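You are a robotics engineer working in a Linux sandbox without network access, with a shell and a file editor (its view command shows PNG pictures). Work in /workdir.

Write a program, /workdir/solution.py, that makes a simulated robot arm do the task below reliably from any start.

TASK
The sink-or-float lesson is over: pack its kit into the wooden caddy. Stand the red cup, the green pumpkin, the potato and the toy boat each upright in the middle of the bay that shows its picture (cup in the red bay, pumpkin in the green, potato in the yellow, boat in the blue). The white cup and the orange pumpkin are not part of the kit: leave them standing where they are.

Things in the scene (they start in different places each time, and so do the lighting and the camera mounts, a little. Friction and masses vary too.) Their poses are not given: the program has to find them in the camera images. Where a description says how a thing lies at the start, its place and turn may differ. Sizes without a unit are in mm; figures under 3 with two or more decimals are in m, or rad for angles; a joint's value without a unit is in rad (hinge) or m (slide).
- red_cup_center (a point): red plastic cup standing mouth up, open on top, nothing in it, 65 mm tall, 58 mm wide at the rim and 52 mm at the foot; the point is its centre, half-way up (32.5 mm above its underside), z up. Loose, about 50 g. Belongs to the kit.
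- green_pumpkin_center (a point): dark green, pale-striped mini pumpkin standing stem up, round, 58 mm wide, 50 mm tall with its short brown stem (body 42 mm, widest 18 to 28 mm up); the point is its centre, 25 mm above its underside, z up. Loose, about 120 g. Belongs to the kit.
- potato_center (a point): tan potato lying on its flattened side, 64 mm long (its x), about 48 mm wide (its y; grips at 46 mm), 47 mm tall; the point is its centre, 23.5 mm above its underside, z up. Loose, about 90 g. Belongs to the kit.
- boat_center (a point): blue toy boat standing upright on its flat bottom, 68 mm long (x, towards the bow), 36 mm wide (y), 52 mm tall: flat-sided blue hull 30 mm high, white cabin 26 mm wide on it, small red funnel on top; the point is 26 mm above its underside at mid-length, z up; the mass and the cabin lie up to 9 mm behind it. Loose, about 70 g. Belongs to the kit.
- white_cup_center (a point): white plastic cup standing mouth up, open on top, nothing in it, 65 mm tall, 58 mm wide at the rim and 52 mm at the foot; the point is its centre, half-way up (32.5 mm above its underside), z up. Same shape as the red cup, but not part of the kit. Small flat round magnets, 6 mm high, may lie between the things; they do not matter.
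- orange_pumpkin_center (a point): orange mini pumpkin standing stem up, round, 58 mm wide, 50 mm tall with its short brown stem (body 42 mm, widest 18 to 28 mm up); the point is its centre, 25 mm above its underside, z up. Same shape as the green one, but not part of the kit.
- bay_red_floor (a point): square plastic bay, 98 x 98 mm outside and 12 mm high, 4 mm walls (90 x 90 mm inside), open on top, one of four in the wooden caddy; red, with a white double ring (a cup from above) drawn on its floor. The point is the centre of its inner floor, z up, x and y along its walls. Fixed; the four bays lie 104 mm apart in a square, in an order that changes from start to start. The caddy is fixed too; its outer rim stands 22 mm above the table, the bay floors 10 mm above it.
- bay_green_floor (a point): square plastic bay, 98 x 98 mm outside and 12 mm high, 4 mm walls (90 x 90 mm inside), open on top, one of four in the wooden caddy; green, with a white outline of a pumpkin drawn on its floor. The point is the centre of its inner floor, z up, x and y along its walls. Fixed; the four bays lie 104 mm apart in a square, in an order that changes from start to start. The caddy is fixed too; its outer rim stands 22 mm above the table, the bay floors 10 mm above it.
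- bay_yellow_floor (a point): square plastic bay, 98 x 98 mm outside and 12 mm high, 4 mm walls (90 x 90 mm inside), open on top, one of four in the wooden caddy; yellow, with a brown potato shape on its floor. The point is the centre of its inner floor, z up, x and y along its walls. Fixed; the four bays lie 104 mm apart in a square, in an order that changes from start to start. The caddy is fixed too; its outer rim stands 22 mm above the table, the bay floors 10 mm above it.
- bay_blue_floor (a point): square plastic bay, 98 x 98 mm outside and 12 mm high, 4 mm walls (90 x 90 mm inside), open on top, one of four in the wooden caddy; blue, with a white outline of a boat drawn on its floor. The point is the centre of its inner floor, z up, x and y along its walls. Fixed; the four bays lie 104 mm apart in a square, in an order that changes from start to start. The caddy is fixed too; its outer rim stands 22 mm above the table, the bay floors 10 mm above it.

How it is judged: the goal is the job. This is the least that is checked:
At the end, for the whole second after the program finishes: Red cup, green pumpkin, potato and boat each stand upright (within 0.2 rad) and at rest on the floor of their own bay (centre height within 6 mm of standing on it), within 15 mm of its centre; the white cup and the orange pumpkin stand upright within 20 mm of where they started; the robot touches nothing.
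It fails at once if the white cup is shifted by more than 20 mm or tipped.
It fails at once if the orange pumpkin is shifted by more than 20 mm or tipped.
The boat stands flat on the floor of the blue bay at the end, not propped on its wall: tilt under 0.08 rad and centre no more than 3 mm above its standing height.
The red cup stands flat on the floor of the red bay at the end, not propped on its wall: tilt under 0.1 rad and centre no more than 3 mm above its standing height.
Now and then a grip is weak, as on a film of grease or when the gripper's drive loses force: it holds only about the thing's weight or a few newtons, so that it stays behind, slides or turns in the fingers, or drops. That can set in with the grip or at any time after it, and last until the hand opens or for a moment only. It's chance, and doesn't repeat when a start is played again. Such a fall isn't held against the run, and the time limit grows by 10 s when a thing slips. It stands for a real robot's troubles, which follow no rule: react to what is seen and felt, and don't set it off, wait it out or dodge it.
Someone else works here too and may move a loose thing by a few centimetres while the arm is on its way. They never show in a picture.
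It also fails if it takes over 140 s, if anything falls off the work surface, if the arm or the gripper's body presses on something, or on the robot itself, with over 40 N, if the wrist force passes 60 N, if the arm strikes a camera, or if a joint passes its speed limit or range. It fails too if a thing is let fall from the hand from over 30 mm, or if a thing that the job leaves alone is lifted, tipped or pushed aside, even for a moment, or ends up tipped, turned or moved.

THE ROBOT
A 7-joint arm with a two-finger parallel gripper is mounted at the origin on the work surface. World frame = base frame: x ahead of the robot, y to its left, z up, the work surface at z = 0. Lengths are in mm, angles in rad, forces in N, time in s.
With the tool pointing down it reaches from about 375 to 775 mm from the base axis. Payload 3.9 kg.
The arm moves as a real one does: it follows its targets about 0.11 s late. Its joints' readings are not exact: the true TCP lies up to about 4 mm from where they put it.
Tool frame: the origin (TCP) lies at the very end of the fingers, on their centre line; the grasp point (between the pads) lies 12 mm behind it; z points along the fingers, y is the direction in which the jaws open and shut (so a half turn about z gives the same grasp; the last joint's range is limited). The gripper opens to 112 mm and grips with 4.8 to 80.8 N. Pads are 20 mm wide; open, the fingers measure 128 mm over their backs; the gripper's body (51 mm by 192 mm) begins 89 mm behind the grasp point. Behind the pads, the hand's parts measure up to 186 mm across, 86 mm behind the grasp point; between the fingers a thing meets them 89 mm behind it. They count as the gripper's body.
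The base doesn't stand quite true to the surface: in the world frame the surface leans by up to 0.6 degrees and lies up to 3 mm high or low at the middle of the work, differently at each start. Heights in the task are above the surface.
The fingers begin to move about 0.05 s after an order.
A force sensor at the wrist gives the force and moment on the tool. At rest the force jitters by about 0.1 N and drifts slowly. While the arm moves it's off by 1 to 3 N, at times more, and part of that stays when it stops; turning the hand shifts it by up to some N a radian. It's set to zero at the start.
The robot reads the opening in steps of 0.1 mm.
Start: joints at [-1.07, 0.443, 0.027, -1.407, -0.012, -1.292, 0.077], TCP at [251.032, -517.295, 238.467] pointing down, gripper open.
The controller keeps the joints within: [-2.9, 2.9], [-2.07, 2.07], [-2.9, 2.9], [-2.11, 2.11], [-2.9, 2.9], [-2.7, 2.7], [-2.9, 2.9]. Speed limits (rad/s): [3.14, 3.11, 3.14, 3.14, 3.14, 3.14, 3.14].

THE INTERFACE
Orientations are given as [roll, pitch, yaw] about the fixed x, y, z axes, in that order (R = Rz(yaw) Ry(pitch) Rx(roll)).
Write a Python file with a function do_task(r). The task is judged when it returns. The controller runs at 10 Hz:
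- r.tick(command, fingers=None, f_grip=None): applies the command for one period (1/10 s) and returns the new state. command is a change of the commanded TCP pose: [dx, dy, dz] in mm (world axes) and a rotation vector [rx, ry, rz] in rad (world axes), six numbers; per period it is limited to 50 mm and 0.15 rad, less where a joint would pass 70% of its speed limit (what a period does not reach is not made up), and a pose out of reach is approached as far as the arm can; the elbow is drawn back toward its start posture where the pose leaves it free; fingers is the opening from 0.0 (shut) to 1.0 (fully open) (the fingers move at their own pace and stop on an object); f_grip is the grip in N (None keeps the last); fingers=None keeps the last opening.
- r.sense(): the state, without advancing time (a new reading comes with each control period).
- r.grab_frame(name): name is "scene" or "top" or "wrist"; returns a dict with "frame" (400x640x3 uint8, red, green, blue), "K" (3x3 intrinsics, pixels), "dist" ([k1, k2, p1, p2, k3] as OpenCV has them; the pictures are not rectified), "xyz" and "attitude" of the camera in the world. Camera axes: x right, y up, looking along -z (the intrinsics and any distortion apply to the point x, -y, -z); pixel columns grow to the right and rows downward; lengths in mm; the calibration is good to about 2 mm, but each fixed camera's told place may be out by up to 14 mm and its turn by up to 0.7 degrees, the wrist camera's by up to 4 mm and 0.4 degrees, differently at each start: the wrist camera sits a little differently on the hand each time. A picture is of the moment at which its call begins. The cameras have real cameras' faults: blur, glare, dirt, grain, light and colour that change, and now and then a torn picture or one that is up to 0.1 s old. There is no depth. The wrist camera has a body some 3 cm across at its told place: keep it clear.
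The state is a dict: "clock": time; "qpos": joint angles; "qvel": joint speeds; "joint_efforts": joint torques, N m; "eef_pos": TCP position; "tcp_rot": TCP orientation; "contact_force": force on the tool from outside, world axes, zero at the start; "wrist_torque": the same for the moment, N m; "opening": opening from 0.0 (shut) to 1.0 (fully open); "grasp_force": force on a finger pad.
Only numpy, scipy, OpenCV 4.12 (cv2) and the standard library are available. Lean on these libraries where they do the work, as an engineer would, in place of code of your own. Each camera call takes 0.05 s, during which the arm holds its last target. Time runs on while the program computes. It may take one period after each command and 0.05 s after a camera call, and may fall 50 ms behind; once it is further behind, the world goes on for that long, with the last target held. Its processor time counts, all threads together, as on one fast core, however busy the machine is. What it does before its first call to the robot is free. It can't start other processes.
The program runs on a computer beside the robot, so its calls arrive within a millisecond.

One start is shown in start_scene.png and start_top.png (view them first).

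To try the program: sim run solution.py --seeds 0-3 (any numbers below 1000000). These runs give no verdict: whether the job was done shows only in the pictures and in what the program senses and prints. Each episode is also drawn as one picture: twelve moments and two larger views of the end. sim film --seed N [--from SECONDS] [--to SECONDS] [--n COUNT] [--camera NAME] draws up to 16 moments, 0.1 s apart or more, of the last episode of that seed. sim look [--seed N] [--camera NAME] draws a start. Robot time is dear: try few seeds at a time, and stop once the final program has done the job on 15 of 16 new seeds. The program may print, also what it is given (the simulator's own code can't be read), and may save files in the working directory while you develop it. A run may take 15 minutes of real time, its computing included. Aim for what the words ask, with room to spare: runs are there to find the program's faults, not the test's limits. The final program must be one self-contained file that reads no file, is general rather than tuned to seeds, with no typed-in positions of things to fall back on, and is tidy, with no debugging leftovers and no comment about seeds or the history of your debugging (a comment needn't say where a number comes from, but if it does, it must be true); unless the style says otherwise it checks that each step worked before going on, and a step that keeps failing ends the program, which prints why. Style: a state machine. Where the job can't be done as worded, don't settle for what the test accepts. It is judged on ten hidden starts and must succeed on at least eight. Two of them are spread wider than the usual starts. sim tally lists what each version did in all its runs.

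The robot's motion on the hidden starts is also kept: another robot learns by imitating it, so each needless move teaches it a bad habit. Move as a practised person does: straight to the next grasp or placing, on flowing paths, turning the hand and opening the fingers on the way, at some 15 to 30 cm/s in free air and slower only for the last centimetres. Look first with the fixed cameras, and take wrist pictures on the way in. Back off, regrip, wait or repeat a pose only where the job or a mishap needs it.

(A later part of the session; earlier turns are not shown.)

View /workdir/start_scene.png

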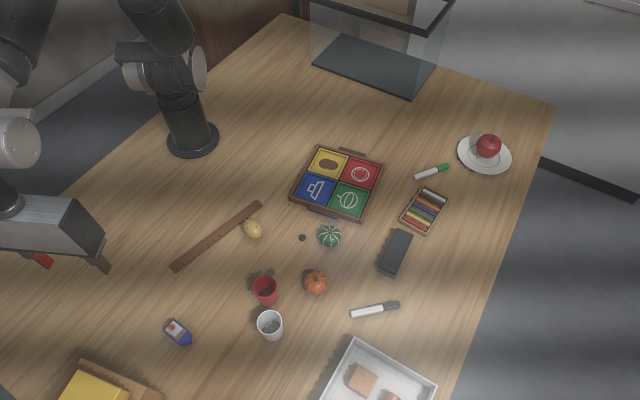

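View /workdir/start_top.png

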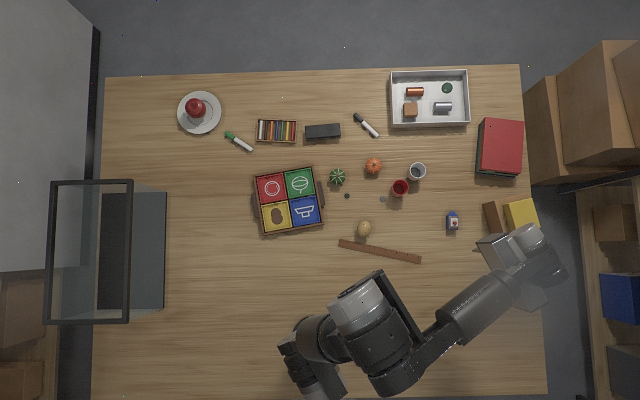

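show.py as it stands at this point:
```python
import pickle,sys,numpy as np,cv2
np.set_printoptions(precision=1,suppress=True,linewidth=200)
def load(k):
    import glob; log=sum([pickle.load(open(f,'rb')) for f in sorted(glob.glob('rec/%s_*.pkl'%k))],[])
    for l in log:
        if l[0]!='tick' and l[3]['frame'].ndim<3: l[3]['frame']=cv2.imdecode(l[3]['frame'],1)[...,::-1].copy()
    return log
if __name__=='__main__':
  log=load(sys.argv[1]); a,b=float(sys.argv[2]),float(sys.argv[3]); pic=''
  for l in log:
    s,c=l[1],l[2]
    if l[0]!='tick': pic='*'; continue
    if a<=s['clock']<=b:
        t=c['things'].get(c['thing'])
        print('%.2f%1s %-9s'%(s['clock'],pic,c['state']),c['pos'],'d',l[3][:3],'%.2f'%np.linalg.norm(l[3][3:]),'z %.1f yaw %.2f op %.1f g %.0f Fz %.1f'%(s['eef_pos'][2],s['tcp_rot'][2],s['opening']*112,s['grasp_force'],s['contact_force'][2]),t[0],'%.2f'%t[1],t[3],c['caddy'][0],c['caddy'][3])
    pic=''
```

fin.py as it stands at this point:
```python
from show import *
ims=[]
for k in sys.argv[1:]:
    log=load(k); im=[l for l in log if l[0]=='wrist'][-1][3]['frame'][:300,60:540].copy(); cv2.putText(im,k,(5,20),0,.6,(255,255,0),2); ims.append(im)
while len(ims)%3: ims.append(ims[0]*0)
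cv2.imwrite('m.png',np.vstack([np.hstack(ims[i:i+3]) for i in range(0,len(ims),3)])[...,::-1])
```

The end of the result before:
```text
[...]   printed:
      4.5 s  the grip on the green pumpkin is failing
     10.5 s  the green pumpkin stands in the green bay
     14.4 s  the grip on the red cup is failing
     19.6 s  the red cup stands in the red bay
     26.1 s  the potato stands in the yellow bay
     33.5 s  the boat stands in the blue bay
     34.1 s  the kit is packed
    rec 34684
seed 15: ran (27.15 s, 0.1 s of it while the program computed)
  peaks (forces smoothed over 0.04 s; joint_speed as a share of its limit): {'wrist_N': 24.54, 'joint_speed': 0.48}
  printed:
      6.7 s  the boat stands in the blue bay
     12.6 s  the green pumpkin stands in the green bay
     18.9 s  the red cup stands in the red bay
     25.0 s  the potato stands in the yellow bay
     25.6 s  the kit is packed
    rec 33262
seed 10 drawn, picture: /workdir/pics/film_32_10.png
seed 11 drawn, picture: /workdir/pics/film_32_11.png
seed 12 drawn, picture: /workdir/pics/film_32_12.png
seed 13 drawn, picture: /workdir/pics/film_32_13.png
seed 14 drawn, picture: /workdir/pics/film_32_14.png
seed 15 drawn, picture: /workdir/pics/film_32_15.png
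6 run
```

```bash
cd /workdir; f(){ echo == $1; python3 show.py $1 $2 $3 | cut -c1-128; }; f 37038 9.3 12.5; f 32044 4.8 8.5; f 32953 18.5 20; f 36574 10.5 12.3; f 34684 4.1 6.6; f 34684 14 15.2; python3 fin.py 37038 32044 32953 36574 34684 33262
```

View /workdir/m.png

```text
== 37038
9.30  approach  [ 654.1 -121.9   32.6] d [  0.   -0.  -13.9] 0.00 z 47.9 yaw -0.86 op 83.0 g 0 Fz -0.7 [ 654.1 -121.9] -0.42 6 [
9.40  approach  [ 654.1 -121.9   26. ] d [ 0.  -0.  -6.6] 0.00 z 33.5 yaw -0.86 op 83.0 g 0 Fz -0.7 [ 654.1 -121.9] -0.42 6 [598
9.50  approach  [ 654.1 -121.9   24. ] d [ 0. -0. -2.] 0.00 z 26.0 yaw -0.86 op 83.0 g 0 Fz -0.8 [ 654.1 -121.9] -0.42 6 [598.8 
9.60  grip      [ 654.1 -121.9   24. ] d [0. 0. 0.] 0.00 z 24.3 yaw -0.86 op 80.3 g 0 Fz -0.4 [ 654.1 -121.9] -0.42 6 [598.8 183
9.70  grip      [ 654.1 -121.9   24. ] d [0. 0. 0.] 0.00 z 24.3 yaw -0.86 op 69.5 g 0 Fz -0.2 [ 654.1 -121.9] -0.42 6 [598.8 183
9.80  grip      [ 654.1 -121.9   24. ] d [0. 0. 0.] 0.00 z 24.3 yaw -0.86 op 57.3 g 14 Fz -0.5 [ 654.1 -121.9] -0.42 6 [598.8 18
9.90  grip      [ 654.1 -121.9   24. ] d [0. 0. 0.] 0.00 z 24.3 yaw -0.86 op 57.2 g 14 Fz -0.4 [ 654.1 -121.9] -0.42 6 [598.8 18
10.05* carry     [ 654.1 -121.9   34. ] d [ 0.  0. 10.] 0.00 z 24.3 yaw -0.86 op 57.6 g 4 Fz -0.3 [ 654.1 -121.9] -0.42 6 [598.8
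10.15  put_down  [ 654.1 -121.9   32. ] d [ 0.  0. -2.] 0.00 z 26.7 yaw -0.86 op 57.2 g 14 Fz -0.2 [ 654.1 -121.9] -0.42 6 [598.
10.25  put_down  [ 654.1 -121.9   30. ] d [ 0.  0. -2.] 0.00 z 28.2 yaw -0.86 op 57.2 g 14 Fz -0.4 [ 654.1 -121.9] -0.42 6 [598.
10.35  put_down  [ 654.1 -121.9   28. ] d [ 0.  0. -2.] 0.00 z 28.2 yaw -0.86 op 57.2 g 14 Fz -0.9 [ 654.1 -121.9] -0.42 6 [598.
10.45  put_down  [ 654.1 -121.9   26. ] d [ 0.  0. -2.] 0.00 z 28.2 yaw -0.86 op 57.2 g 14 Fz -1.1 [ 654.1 -121.9] -0.42 6 [598.
10.55  put_down  [ 654.1 -121.9   24. ] d [ 0.  0. -2.] 0.00 z 28.2 yaw -0.86 op 57.2 g 14 Fz -0.7 [ 654.1 -121.9] -0.42 6 [598.
10.65  put_down  [ 654.1 -121.9   22. ] d [ 0.  0. -2.] 0.00 z 28.2 yaw -0.86 op 57.2 g 14 Fz -0.7 [ 654.1 -121.9] -0.42 6 [598.
10.75  put_down  [ 654.1 -121.9   20. ] d [ 0.  0. -2.] 0.00 z 26.7 yaw -0.86 op 57.2 g 14 Fz 0.2 [ 654.1 -121.9] -0.42 6 [598.8
10.85  put_down  [ 654.1 -121.9   18. ] d [ 0.  0. -2.] 0.00 z 25.8 yaw -0.86 op 57.2 g 14 Fz 26.5 [ 654.1 -121.9] -0.42 6 [598.
10.95  put_down  [ 654.1 -121.9   25.8] d [0.  0.  7.8] 0.00 z 25.1 yaw -0.86 op 59.8 g 0 Fz -0.4 [ 654.1 -121.9] -0.42 6 [598.8
11.05  put_down  [ 654.1 -121.9   25.8] d [0. 0. 0.] 0.00 z 25.1 yaw -0.86 op 70.7 g 0 Fz -0.6 [ 654.1 -121.9] -0.42 6 [598.8 18
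11.15  put_down  [ 654.1 -121.9   25.8] d [0. 0. 0.] 0.00 z 25.1 yaw -0.86 op 80.9 g 0 Fz 0.2 [ 654.1 -121.9] -0.42 6 [598.8 183
11.30* find      [ 654.1 -121.9   38.8] d [ 0.  0. 13.] 0.00 z 25.7 yaw -0.86 op 82.9 g 0 Fz -1.7 [ 654.1 -121.9] -0.42 0 [598.8
11.40  find      [ 654.1 -121.9   62.8] d [ 0.  0. 24.] 0.00 z 36.2 yaw -0.86 op 83.0 g 0 Fz -1.7 [ 654.1 -121.9] -0.42 0 [598.8
11.50  find      [ 654.1 -121.9   83.8] d [ 0.  0. 21.] 0.00 z 59.0 yaw -0.86 op 83.0 g 0 Fz 0.0 [ 654.1 -121.9] -0.42 0 [598.8 
11.60  find      [ 654.1 -121.9   98.8] d [ 0.  0. 15.] 0.00 z 81.2 yaw -0.86 op 83.0 g 0 Fz 1.3 [ 654.1 -121.9] -0.42 0 [598.8 
11.70  find      [ 654.1 -121.9  107.8] d [0. 0. 9.] 0.00 z 97.0 yaw -0.86 op 83.0 g 0 Fz 0.4 [ 654.1 -121.9] -0.42 0 [598.8 183
11.80  find      [ 654.1 -121.9  110. ] d [ 0.  -0.   2.2] 0.00 z 106.4 yaw -0.86 op 83.0 g 0 Fz 0.7 [ 654.1 -121.9] -0.42 0 [59
11.90  find      [ 654.1 -121.9  110. ] d [0. 0. 0.] 0.00 z 109.6 yaw -0.86 op 83.0 g 0 Fz 0.2 [ 654.1 -121.9] -0.42 0 [598.8 18
12.00  find      [ 654.1 -121.9  110. ] d [0. 0. 0.] 0.00 z 109.7 yaw -0.86 op 83.0 g 0 Fz -0.1 [ 654.1 -121.9] -0.42 0 [598.8 1
12.10  find      [ 654.1 -121.9  110. ] d [0. 0. 0.] 0.00 z 109.7 yaw -0.86 op 83.0 g 0 Fz -0.2 [ 654.1 -121.9] -0.42 0 [598.8 1
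12.25* find      [ 654.1 -121.9  110. ] d [0. 0. 0.] 0.00 z 109.7 yaw -0.86 op 83.0 g 0 Fz -0.1 [ 654.1 -121.9] -0.42 0 [598.8 1
12.40* approach  [ 657.6 -121.8  100. ] d [  3.5   0.1 -10. ] 0.00 z 110.4 yaw -0.86 op 83.0 g 0 Fz 0.4 [ 657.6 -121.8] 0.00 1 [
== 32044
4.80* carry     [ 528.9 -129.5   85. ] d [ 7.4 28.5 -3. ] 0.03 z 90.8 yaw 0.08 op 35.9 g 14 Fz -0.7 [ 461.6 -407.1] 0.35 9 [549.
4.90  carry     [ 536.4 -101.    82.1] d [ 7.4 28.5 -2.9] 0.03 z 90.6 yaw 0.05 op 35.9 g 14 Fz -1.0 [ 461.6 -407.1] 0.35 9 [549.
5.05* carry     [545.1 -72.9  79.2] d [ 8.7 28.1 -2.9] 0.03 z 88.9 yaw 0.02 op 35.9 g 14 Fz 0.0 [ 461.6 -407.1] 0.35 9 [561.8 12
5.15  carry     [553.9 -44.7  76.2] d [ 8.7 28.1 -2.9] 0.03 z 85.8 yaw -0.01 op 35.9 g 14 Fz 0.1 [ 461.6 -407.1] 0.35 9 [561.8 1
5.30* carry     [562.6 -16.6  73.3] d [ 8.8 28.1 -3. ] 0.03 z 82.1 yaw -0.04 op 35.9 g 14 Fz -0.6 [ 461.6 -407.1] 0.35 9 [560.2 
5.40  carry     [571.4  11.5  70.3] d [ 8.8 28.1 -3. ] 0.03 z 80.1 yaw -0.08 op 35.9 g 14 Fz 0.1 [ 461.6 -407.1] 0.35 9 [560.2 1
5.55* carry     [580.1  39.7  66.8] d [ 8.7 28.2 -3.5] 0.03 z 76.2 yaw -0.11 op 35.9 g 8 Fz -0.3 [ 461.6 -407.1] 0.35 9 [560.  1
5.65  carry     [588.8  67.8  63.3] d [ 8.7 28.2 -3.5] 0.03 z 74.0 yaw -0.14 op 35.9 g 14 Fz -1.8 [ 461.6 -407.1] 0.35 9 [560.  
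5.80* carry     [597.2  96.1  59.9] d [ 8.4 28.3 -3.4] 0.03 z 69.3 yaw -0.17 op 35.9 g 14 Fz -1.3 [ 461.6 -407.1] 0.35 9 [559.6 
5.90  carry     [604.7 121.3  57. ] d [ 7.5 25.2 -2.9] 0.03 z 67.3 yaw -0.20 op 35.9 g 14 Fz -0.3 [ 461.6 -407.1] 0.35 9 [559.6 
6.05* carry     [610.4 140.6  55.7] d [ 5.7 19.3 -1.3] 0.02 z 63.3 yaw -0.23 op 35.9 g 14 Fz -1.6 [ 461.6 -407.1] 0.35 9 [559.6 
6.15  carry     [614.4 153.9  50.7] d [ 4.  13.3 -5. ] 0.01 z 62.2 yaw -0.25 op 35.9 g 14 Fz 0.5 [ 461.6 -407.1] 0.35 9 [559.6 1
6.30* carry     [616.4 165.   48.9] d [ 2.  11.1 -1.7] 0.01 z 56.3 yaw -0.26 op 35.9 g 14 Fz -1.2 [ 461.6 -407.1] 0.35 9 [559.9 
6.40  carry     [617.2 169.4  45.3] d [ 0.8  4.4 -3.7] 0.00 z 52.8 yaw -0.27 op 35.9 g 14 Fz -0.6 [ 461.6 -407.1] 0.35 9 [559.9 
6.55* carry     [616.9 169.9  36. ] d [-0.3  0.5 -9.3] 0.00 z 45.8 yaw -0.27 op 35.9 g 14 Fz -0.6 [ 461.6 -407.1] 0.35 9 [559.8 
6.65  carry     [616.9 169.9  32. ] d [-0.  0. -4.] 0.00 z 39.7 yaw -0.27 op 35.9 g 14 Fz -1.0 [ 461.6 -407.1] 0.35 9 [559.8 130
6.80* carry     [616.9 170.7  30. ] d [-0.   0.8 -2. ] 0.00 z 33.1 yaw -0.27 op 35.9 g 14 Fz -1.4 [ 461.6 -407.1] 0.35 9 [559.8 
6.90  set_down  [616.9 170.7  28. ] d [ 0.  0. -2.] 0.00 z 31.2 yaw -0.27 op 35.9 g 14 Fz -0.5 [ 461.6 -407.1] 0.35 9 [559.8 130
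7.00  set_down  [616.9 170.7  26. ] d [ 0.  0. -2.] 0.00 z 29.2 yaw -0.27 op 35.9 g 14 Fz -0.6 [ 461.6 -407.1] 0.35 9 [559.8 130
7.10  set_down  [616.9 170.7  24. ] d [ 0.  0. -2.] 0.00 z 27.2 yaw -0.27 op 35.9 g 14 Fz 3.8 [ 461.6 -407.1] 0.35 9 [559.8 130.
7.20  release   [616.9 170.7  27.2] d [0.  0.  3.2] 0.00 z 25.9 yaw -0.27 op 38.6 g 0 Fz -0.1 [ 461.6 -407.1] 0.35 9 [559.8 130.
7.30  release   [616.9 170.7  27.2] d [0. 0. 0.] 0.00 z 25.9 yaw -0.27 op 45.0 g 0 Fz 0.4 [ 461.6 -407.1] 0.35 9 [559.8 130.9] 3
7.45* find      [616.9 170.7  40.2] d [ 0.  0. 13.] 0.00 z 26.1 yaw -0.27 op 45.9 g 0 Fz -1.4 [622.7 169.1] -0.27 9 [559.8 130.9
7.55  find      [616.9 170.7  64.2] d [ 0.  0. 24.] 0.00 z 35.3 yaw -0.27 op 46.1 g 0 Fz -2.0 [622.7 169.1] -0.27 9 [559.8 130.9
7.65  find      [616.9 170.7  84.8] d [ 0.   0.  20.6] 0.00 z 57.9 yaw -0.27 op 46.1 g 0 Fz 0.5 [622.7 169.1] -0.27 9 [559.8 130
7.75  find      [616.9 170.7  99.5] d [ 0.   0.  14.6] 0.00 z 79.9 yaw -0.27 op 46.1 g 0 Fz 1.5 [622.7 169.1] -0.27 9 [559.8 130
7.85  find      [616.9 170.7 108.1] d [0.  0.  8.6] 0.00 z 95.5 yaw -0.27 op 48.7 g 0 Fz 1.2 [622.7 169.1] -0.27 9 [559.8 130.9]
7.95  find      [622.7 169.1 110. ] d [ 5.8 -1.6  1.9] 0.00 z 105.6 yaw -0.27 op 59.6 g 0 Fz 1.1 [622.7 169.1] -0.27 9 [559.8 13
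8.05  find      [622.7 169.1 110. ] d [ 0. -0. -0.] 0.00 z 110.9 yaw -0.27 op 71.8 g 0 Fz 0.3 [622.7 169.1] -0.27 9 [559.8 130.9
8.15  find      [622.7 169.1 110. ] d [0. 0. 0.] 0.00 z 112.0 yaw -0.27 op 84.3 g 0 Fz 0.0 [622.7 169.1] -0.27 9 [559.8 130.9] 3
8.25  find      [622.7 169.1 110. ] d [0. 0. 0.] 0.00 z 112.1 yaw -0.27 op 92.6 g 0 Fz -0.0 [622.7 169.1] -0.27 9 [559.8 130.9] 
8.35  find      [622.7 169.1 110. ] d [0. 0. 0.] 0.00 z 112.1 yaw -0.27 op 93.9 g 0 Fz -0.0 [622.7 169.1] -0.27 9 [559.8 130.9] 
8.50* find      [622.7 169.1 110. ] d [0. 0. 0.] 0.00 z 112.2 yaw -0.27 op 94.0 g 0 Fz 0.0 [622.7 169.1] -0.27 9 [559.8 130.9] 3
== 32953
18.64* carry     [510.7 255.   72.5] d [  5.   16.1 -10.2] 0.00 z 83.1 yaw 0.68 op 46.9 g 14 Fz -0.0 [ 347.1 -231.6] 0.68 5 [557
18.74  carry     [513.8 265.1  55.9] d [  3.1  10.1 -16.7] 0.00 z 74.2 yaw 0.68 op 46.9 g 14 Fz 1.1 [ 347.1 -231.6] 0.68 5 [557.
18.89* carry     [514.5 268.7  43.3] d [  0.6   3.6 -12.6] 0.00 z 54.5 yaw 0.68 op 46.9 g 14 Fz -0.7 [ 347.1 -231.6] 0.68 5 [557
18.99  carry     [514.5 268.7  35.7] d [ 0.   0.  -7.6] 0.00 z 44.7 yaw 0.68 op 46.9 g 14 Fz -1.2 [ 347.1 -231.6] 0.68 5 [557.  
19.14* carry     [514.3 268.8  31.7] d [-0.2  0.1 -4. ] 0.00 z 36.6 yaw 0.68 op 46.9 g 14 Fz -0.6 [ 347.1 -231.6] 0.68 5 [556.9 
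19.24  set_down  [514.3 268.8  29.7] d [ 0.  0. -2.] 0.00 z 33.9 yaw 0.68 op 46.9 g 14 Fz -0.7 [ 347.1 -231.6] 0.68 5 [556.9 208
19.34  set_down  [514.3 268.8  27.7] d [ 0.  0. -2.] 0.00 z 31.2 yaw 0.68 op 46.9 g 14 Fz -0.4 [ 347.1 -231.6] 0.68 5 [556.9 208
19.44  set_down  [514.3 268.8  25.7] d [ 0.  0. -2.] 0.00 z 28.9 yaw 0.68 op 46.9 g 14 Fz -0.4 [ 347.1 -231.6] 0.68 5 [556.9 208
19.54  set_down  [514.3 268.8  23.7] d [ 0.  0. -2.] 0.00 z 26.8 yaw 0.68 op 46.9 g 14 Fz -0.7 [ 347.1 -231.6] 0.68 5 [556.9 208
19.64  set_down  [514.3 268.8  21.7] d [ 0.  0. -2.] 0.00 z 24.6 yaw 0.68 op 46.9 g 14 Fz -0.5 [ 347.1 -231.6] 0.68 5 [556.9 208
19.74  set_down  [514.3 268.8  19.7] d [ 0.  0. -2.] 0.00 z 22.5 yaw 0.68 op 46.9 g 14 Fz 0.6 [ 347.1 -231.6] 0.68 5 [556.9 208.
19.84  set_down  [514.3 268.8  17.7] d [ 0.  0. -2.] 0.00 z 22.2 yaw 0.68 op 46.9 g 14 Fz 25.8 [ 347.1 -231.6] 0.68 5 [556.9 208
19.94  release   [514.3 268.8  22.2] d [0.  0.  4.4] 0.00 z 21.3 yaw 0.68 op 49.5 g 0 Fz 0.9 [ 347.1 -231.6] 0.68 5 [556.9 208.9
== 36574
10.64* carry     [465.3 -17.6  70. ] d [ 7. 29. -0.] 0.02 z 72.2 yaw -1.45 op 57.2 g 14 Fz -0.6 [ 438.7 -127.7] -1.20 7 [569.8 1
10.74  carry     [472.4  11.3  70. ] d [ 7. 29. -0.] 0.02 z 74.2 yaw -1.44 op 57.2 g 14 Fz -0.3 [ 438.7 -127.7] -1.20 7 [569.8 1
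10.89* carry     [479.4  40.3  70. ] d [ 7. 29. -0.] 0.02 z 74.7 yaw -1.41 op 57.2 g 14 Fz -0.8 [ 438.7 -127.7] -1.20 7 [569.8 1
10.99  carry     [486.4  69.3  70. ] d [ 7. 29. -0.] 0.02 z 75.0 yaw -1.40 op 57.2 g 14 Fz -1.1 [ 438.7 -127.7] -1.20 7 [569.8 1
11.14* carry     [491.3  89.5  80. ] d [ 4.9 20.3 10. ] 0.01 z 75.7 yaw -1.37 op 57.2 g 14 Fz -2.3 [ 438.7 -127.7] -1.20 7 [569.
11.24  carry     [498.2 118.5  92. ] d [ 7. 29. 12.] 0.02 z 83.3 yaw -1.36 op 57.2 g 14 Fz -1.1 [ 438.7 -127.7] -1.20 7 [569.2 1
11.39* carry     [505.2 147.5  98. ] d [ 6.9 29.   6. ] 0.02 z 96.0 yaw -1.34 op 57.2 g 14 Fz -0.4 [ 438.7 -127.7] -1.20 7 [569.
11.49  carry     [511.9 175.6  98. ] d [ 6.7 28.1 -0. ] 0.02 z 100.5 yaw -1.33 op 57.2 g 14 Fz -0.9 [ 438.7 -127.7] -1.20 7 [569
11.64* carry     [517.1 197.6  98. ] d [ 5.2 22.  -0. ] 0.01 z 100.4 yaw -1.30 op 57.2 g 14 Fz -1.8 [ 438.7 -127.7] -1.20 7 [568
11.74  carry     [520.8 213.5  93.4] d [ 3.7 15.9 -4.6] 0.01 z 99.4 yaw -1.29 op 57.2 g 14 Fz -0.3 [ 438.7 -127.7] -1.20 7 [568.
11.89* carry     [522.9 223.4  89.3] d [ 2.1  9.9 -4.1] 0.01 z 93.4 yaw -1.28 op 57.2 g 14 Fz -1.0 [ 438.7 -127.7] -1.20 7 [568.
11.99  carry     [523.6 226.5  78.8] d [  0.6   3.  -10.5] 0.00 z 89.1 yaw -1.27 op 57.2 g 14 Fz -0.3 [ 438.7 -127.7] -1.20 7 [5
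12.14* carry     [523.4 226.5  74.8] d [-0.2  0.1 -4. ] 0.00 z 78.9 yaw -1.27 op 57.2 g 14 Fz -1.1 [ 438.7 -127.7] -1.20 7 [568.
12.24  carry     [523.4 226.5  71. ] d [-0.   0.  -3.8] 0.00 z 76.3 yaw -1.27 op 57.2 g 14 Fz -0.5 [ 438.7 -127.7] -1.20 7 [568.
== 34684
4.20* carry     [486.2 -83.9  90. ] d [ 4.3 29.7 -0. ] 0.00 z 91.7 yaw -1.12 op 57.0 g 14 Fz -2.1 [ 444.4 -375. ] -1.26 7 [506.3
4.30  carry     [490.4 -54.2  90. ] d [ 4.3 29.7 -0. ] 0.00 z 91.6 yaw -1.13 op 57.0 g 14 Fz -1.9 [ 444.4 -375. ] -1.26 7 [506.3
4.45* carry     [494.7 -24.5  90. ] d [ 4.3 29.7 -0. ] 0.00 z 91.6 yaw -1.13 op 57.0 g 14 Fz -2.3 [ 444.4 -375. ] -1.26 7 [506.3
4.55  carry     [498.9   5.2  87.1] d [ 4.3 29.7 -2.9] 0.00 z 91.6 yaw -1.13 op 57.0 g 14 Fz -1.4 [ 444.4 -375. ] -1.26 7 [506.3
4.70* put_down  [501.5  23.3  72.7] d [  2.6  18.1 -14.4] 0.00 z 89.5 yaw -1.12 op 57.0 g 14 Fz -0.4 [ 444.4 -375. ] -1.26 7 [50
4.80  put_down  [502.5  29.8  59. ] d [  0.9   6.5 -13.7] 0.00 z 79.2 yaw -1.13 op 57.0 g 14 Fz -1.1 [ 444.4 -375. ] -1.26 7 [50
4.90  put_down  [502.5  29.8  48.9] d [  0.    0.  -10.1] 0.00 z 64.6 yaw -1.12 op 57.0 g 14 Fz -1.7 [ 444.4 -375. ] -1.26 7 [50
5.00  put_down  [502.5  29.8  42.8] d [ 0.   0.  -6.1] 0.00 z 51.7 yaw -1.12 op 57.0 g 14 Fz -2.5 [ 444.4 -375. ] -1.26 7 [506.3
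5.10  put_down  [502.5  29.8  40.8] d [ 0.  0. -2.] 0.00 z 44.2 yaw -1.12 op 57.0 g 14 Fz -2.1 [ 444.4 -375. ] -1.26 7 [506.3 27
5.20  put_down  [502.5  29.8  38.8] d [ 0.  0. -2.] 0.00 z 41.4 yaw -1.12 op 57.0 g 14 Fz -1.6 [ 444.4 -375. ] -1.26 7 [506.3 27
5.30  put_down  [502.5  29.8  36.8] d [ 0.  0. -2.] 0.00 z 39.7 yaw -1.12 op 57.0 g 14 Fz -1.9 [ 444.4 -375. ] -1.26 7 [506.3 27
5.40  put_down  [502.5  29.8  34.8] d [ 0.  0. -2.] 0.00 z 37.9 yaw -1.12 op 57.0 g 14 Fz -1.9 [ 444.4 -375. ] -1.26 7 [506.3 27
5.50  put_down  [502.5  29.8  32.8] d [ 0.  0. -2.] 0.00 z 35.7 yaw -1.12 op 57.0 g 14 Fz -1.6 [ 444.4 -375. ] -1.26 7 [506.3 27
5.60  put_down  [502.5  29.8  30.8] d [ 0.  0. -2.] 0.00 z 33.6 yaw -1.12 op 57.0 g 14 Fz -1.9 [ 444.4 -375. ] -1.26 7 [506.3 27
5.70  put_down  [502.5  29.8  28.8] d [ 0.  0. -2.] 0.00 z 31.4 yaw -1.12 op 57.0 g 14 Fz -1.7 [ 444.4 -375. ] -1.26 7 [506.3 27
5.80  put_down  [502.5  29.8  26.8] d [ 0.  0. -2.] 0.00 z 29.4 yaw -1.12 op 57.0 g 14 Fz -1.5 [ 444.4 -375. ] -1.26 7 [506.3 27
5.90  put_down  [502.5  29.8  24.8] d [ 0.  0. -2.] 0.00 z 27.4 yaw -1.12 op 57.0 g 14 Fz -2.0 [ 444.4 -375. ] -1.26 7 [506.3 27
6.00  put_down  [502.5  29.8  22.8] d [ 0.  0. -2.] 0.00 z 25.4 yaw -1.12 op 57.0 g 14 Fz -1.5 [ 444.4 -375. ] -1.26 7 [506.3 27
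6.10  put_down  [502.5  29.8  20.8] d [ 0.  0. -2.] 0.00 z 23.4 yaw -1.12 op 57.0 g 14 Fz -1.6 [ 444.4 -375. ] -1.26 7 [506.3 27
6.20  put_down  [502.5  29.8  18.8] d [ 0.  0. -2.] 0.00 z 21.4 yaw -1.12 op 57.0 g 14 Fz -1.6 [ 444.4 -375. ] -1.26 7 [506.3 27
6.30  put_down  [502.5  29.8  16.8] d [ 0.  0. -2.] 0.00 z 19.4 yaw -1.12 op 57.0 g 14 Fz -1.6 [ 444.4 -375. ] -1.26 7 [506.3 27
6.40  put_down  [502.5  29.8  14.8] d [ 0.  0. -2.] 0.00 z 17.3 yaw -1.12 op 57.0 g 14 Fz -1.6 [ 444.4 -375. ] -1.26 7 [506.3 27
6.50  put_down  [502.5  29.8  12.8] d [ 0.  0. -2.] 0.00 z 15.3 yaw -1.12 op 57.0 g 14 Fz -1.6 [ 444.4 -375. ] -1.26 7 [506.3 27
6.60  put_down  [502.5  29.8  10.8] d [ 0.  0. -2.] 0.00 z 13.4 yaw -1.12 op 57.0 g 14 Fz -1.5 [ 444.4 -375. ] -1.26 7 [506.3 27
== 34684
14.10* carry     [443.7 -78.4  64.7] d [ 3.5  8.3 11.7] 0.00 z 51.4 yaw -1.12 op 57.0 g 14 Fz -1.6 [440.1 -86.6] -0.38 7 [510.3 
14.20  carry     [450.7 -61.8  70.2] d [ 7.1 16.5  5.6] 0.00 z 62.4 yaw -1.13 op 57.0 g 14 Fz -0.9 [440.1 -86.6] -0.38 7 [510.3 
14.35* carry     [461.4 -37.   70.2] d [10.6 24.8 -0. ] 0.00 z 70.6 yaw -1.13 op 57.0 g 14 Fz -1.3 [440.1 -86.6] -0.38 7 [510.3 
14.45  carry     [473.2  -9.4  70.2] d [11.8 27.6 -0. ] 0.00 z 74.0 yaw -1.13 op 57.0 g 14 Fz -0.2 [440.1 -86.6] -0.38 7 [510.3 
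14.60* put_down  [480.4   7.4  58.4] d [  7.2  16.8 -11.8] 0.00 z 72.9 yaw -1.12 op 57.0 g 14 Fz -0.3 [440.1 -86.6] -0.38 7 [510
14.70  put_down  [483.   13.5  50.3] d [ 2.6  6.1 -8.1] 0.00 z 63.9 yaw -1.12 op 57.0 g 14 Fz -0.3 [440.1 -86.6] -0.38 7 [510.3 
14.80  put_down  [483.   13.5  47.2] d [ 0.   0.  -3.1] 0.00 z 53.9 yaw -1.12 op 57.0 g 14 Fz -2.3 [440.1 -86.6] -0.38 7 [510.3 
14.90  put_down  [483.   13.5  45.2] d [ 0.  0. -2.] 0.00 z 49.0 yaw -1.12 op 57.0 g 14 Fz -1.1 [440.1 -86.6] -0.38 7 [510.3 260
15.00  put_down  [483.   13.5  43.2] d [ 0.  0. -2.] 0.00 z 47.1 yaw -1.12 op 57.0 g 14 Fz -0.4 [440.1 -86.6] -0.38 7 [510.3 260
15.10  put_down  [483.   13.5  41.2] d [ 0.  0. -2.] 0.00 z 45.4 yaw -1.12 op 57.0 g 14 Fz -0.5 [440.1 -86.6] -0.38 7 [510.3 260
15.20  put_down  [483.   13.5  39.2] d [ 0.  0. -2.] 0.00 z 43.2 yaw -1.12 op 57.0 g 14 Fz -0.4 [440.1 -86.6] -0.38 7 [510.3 260
```

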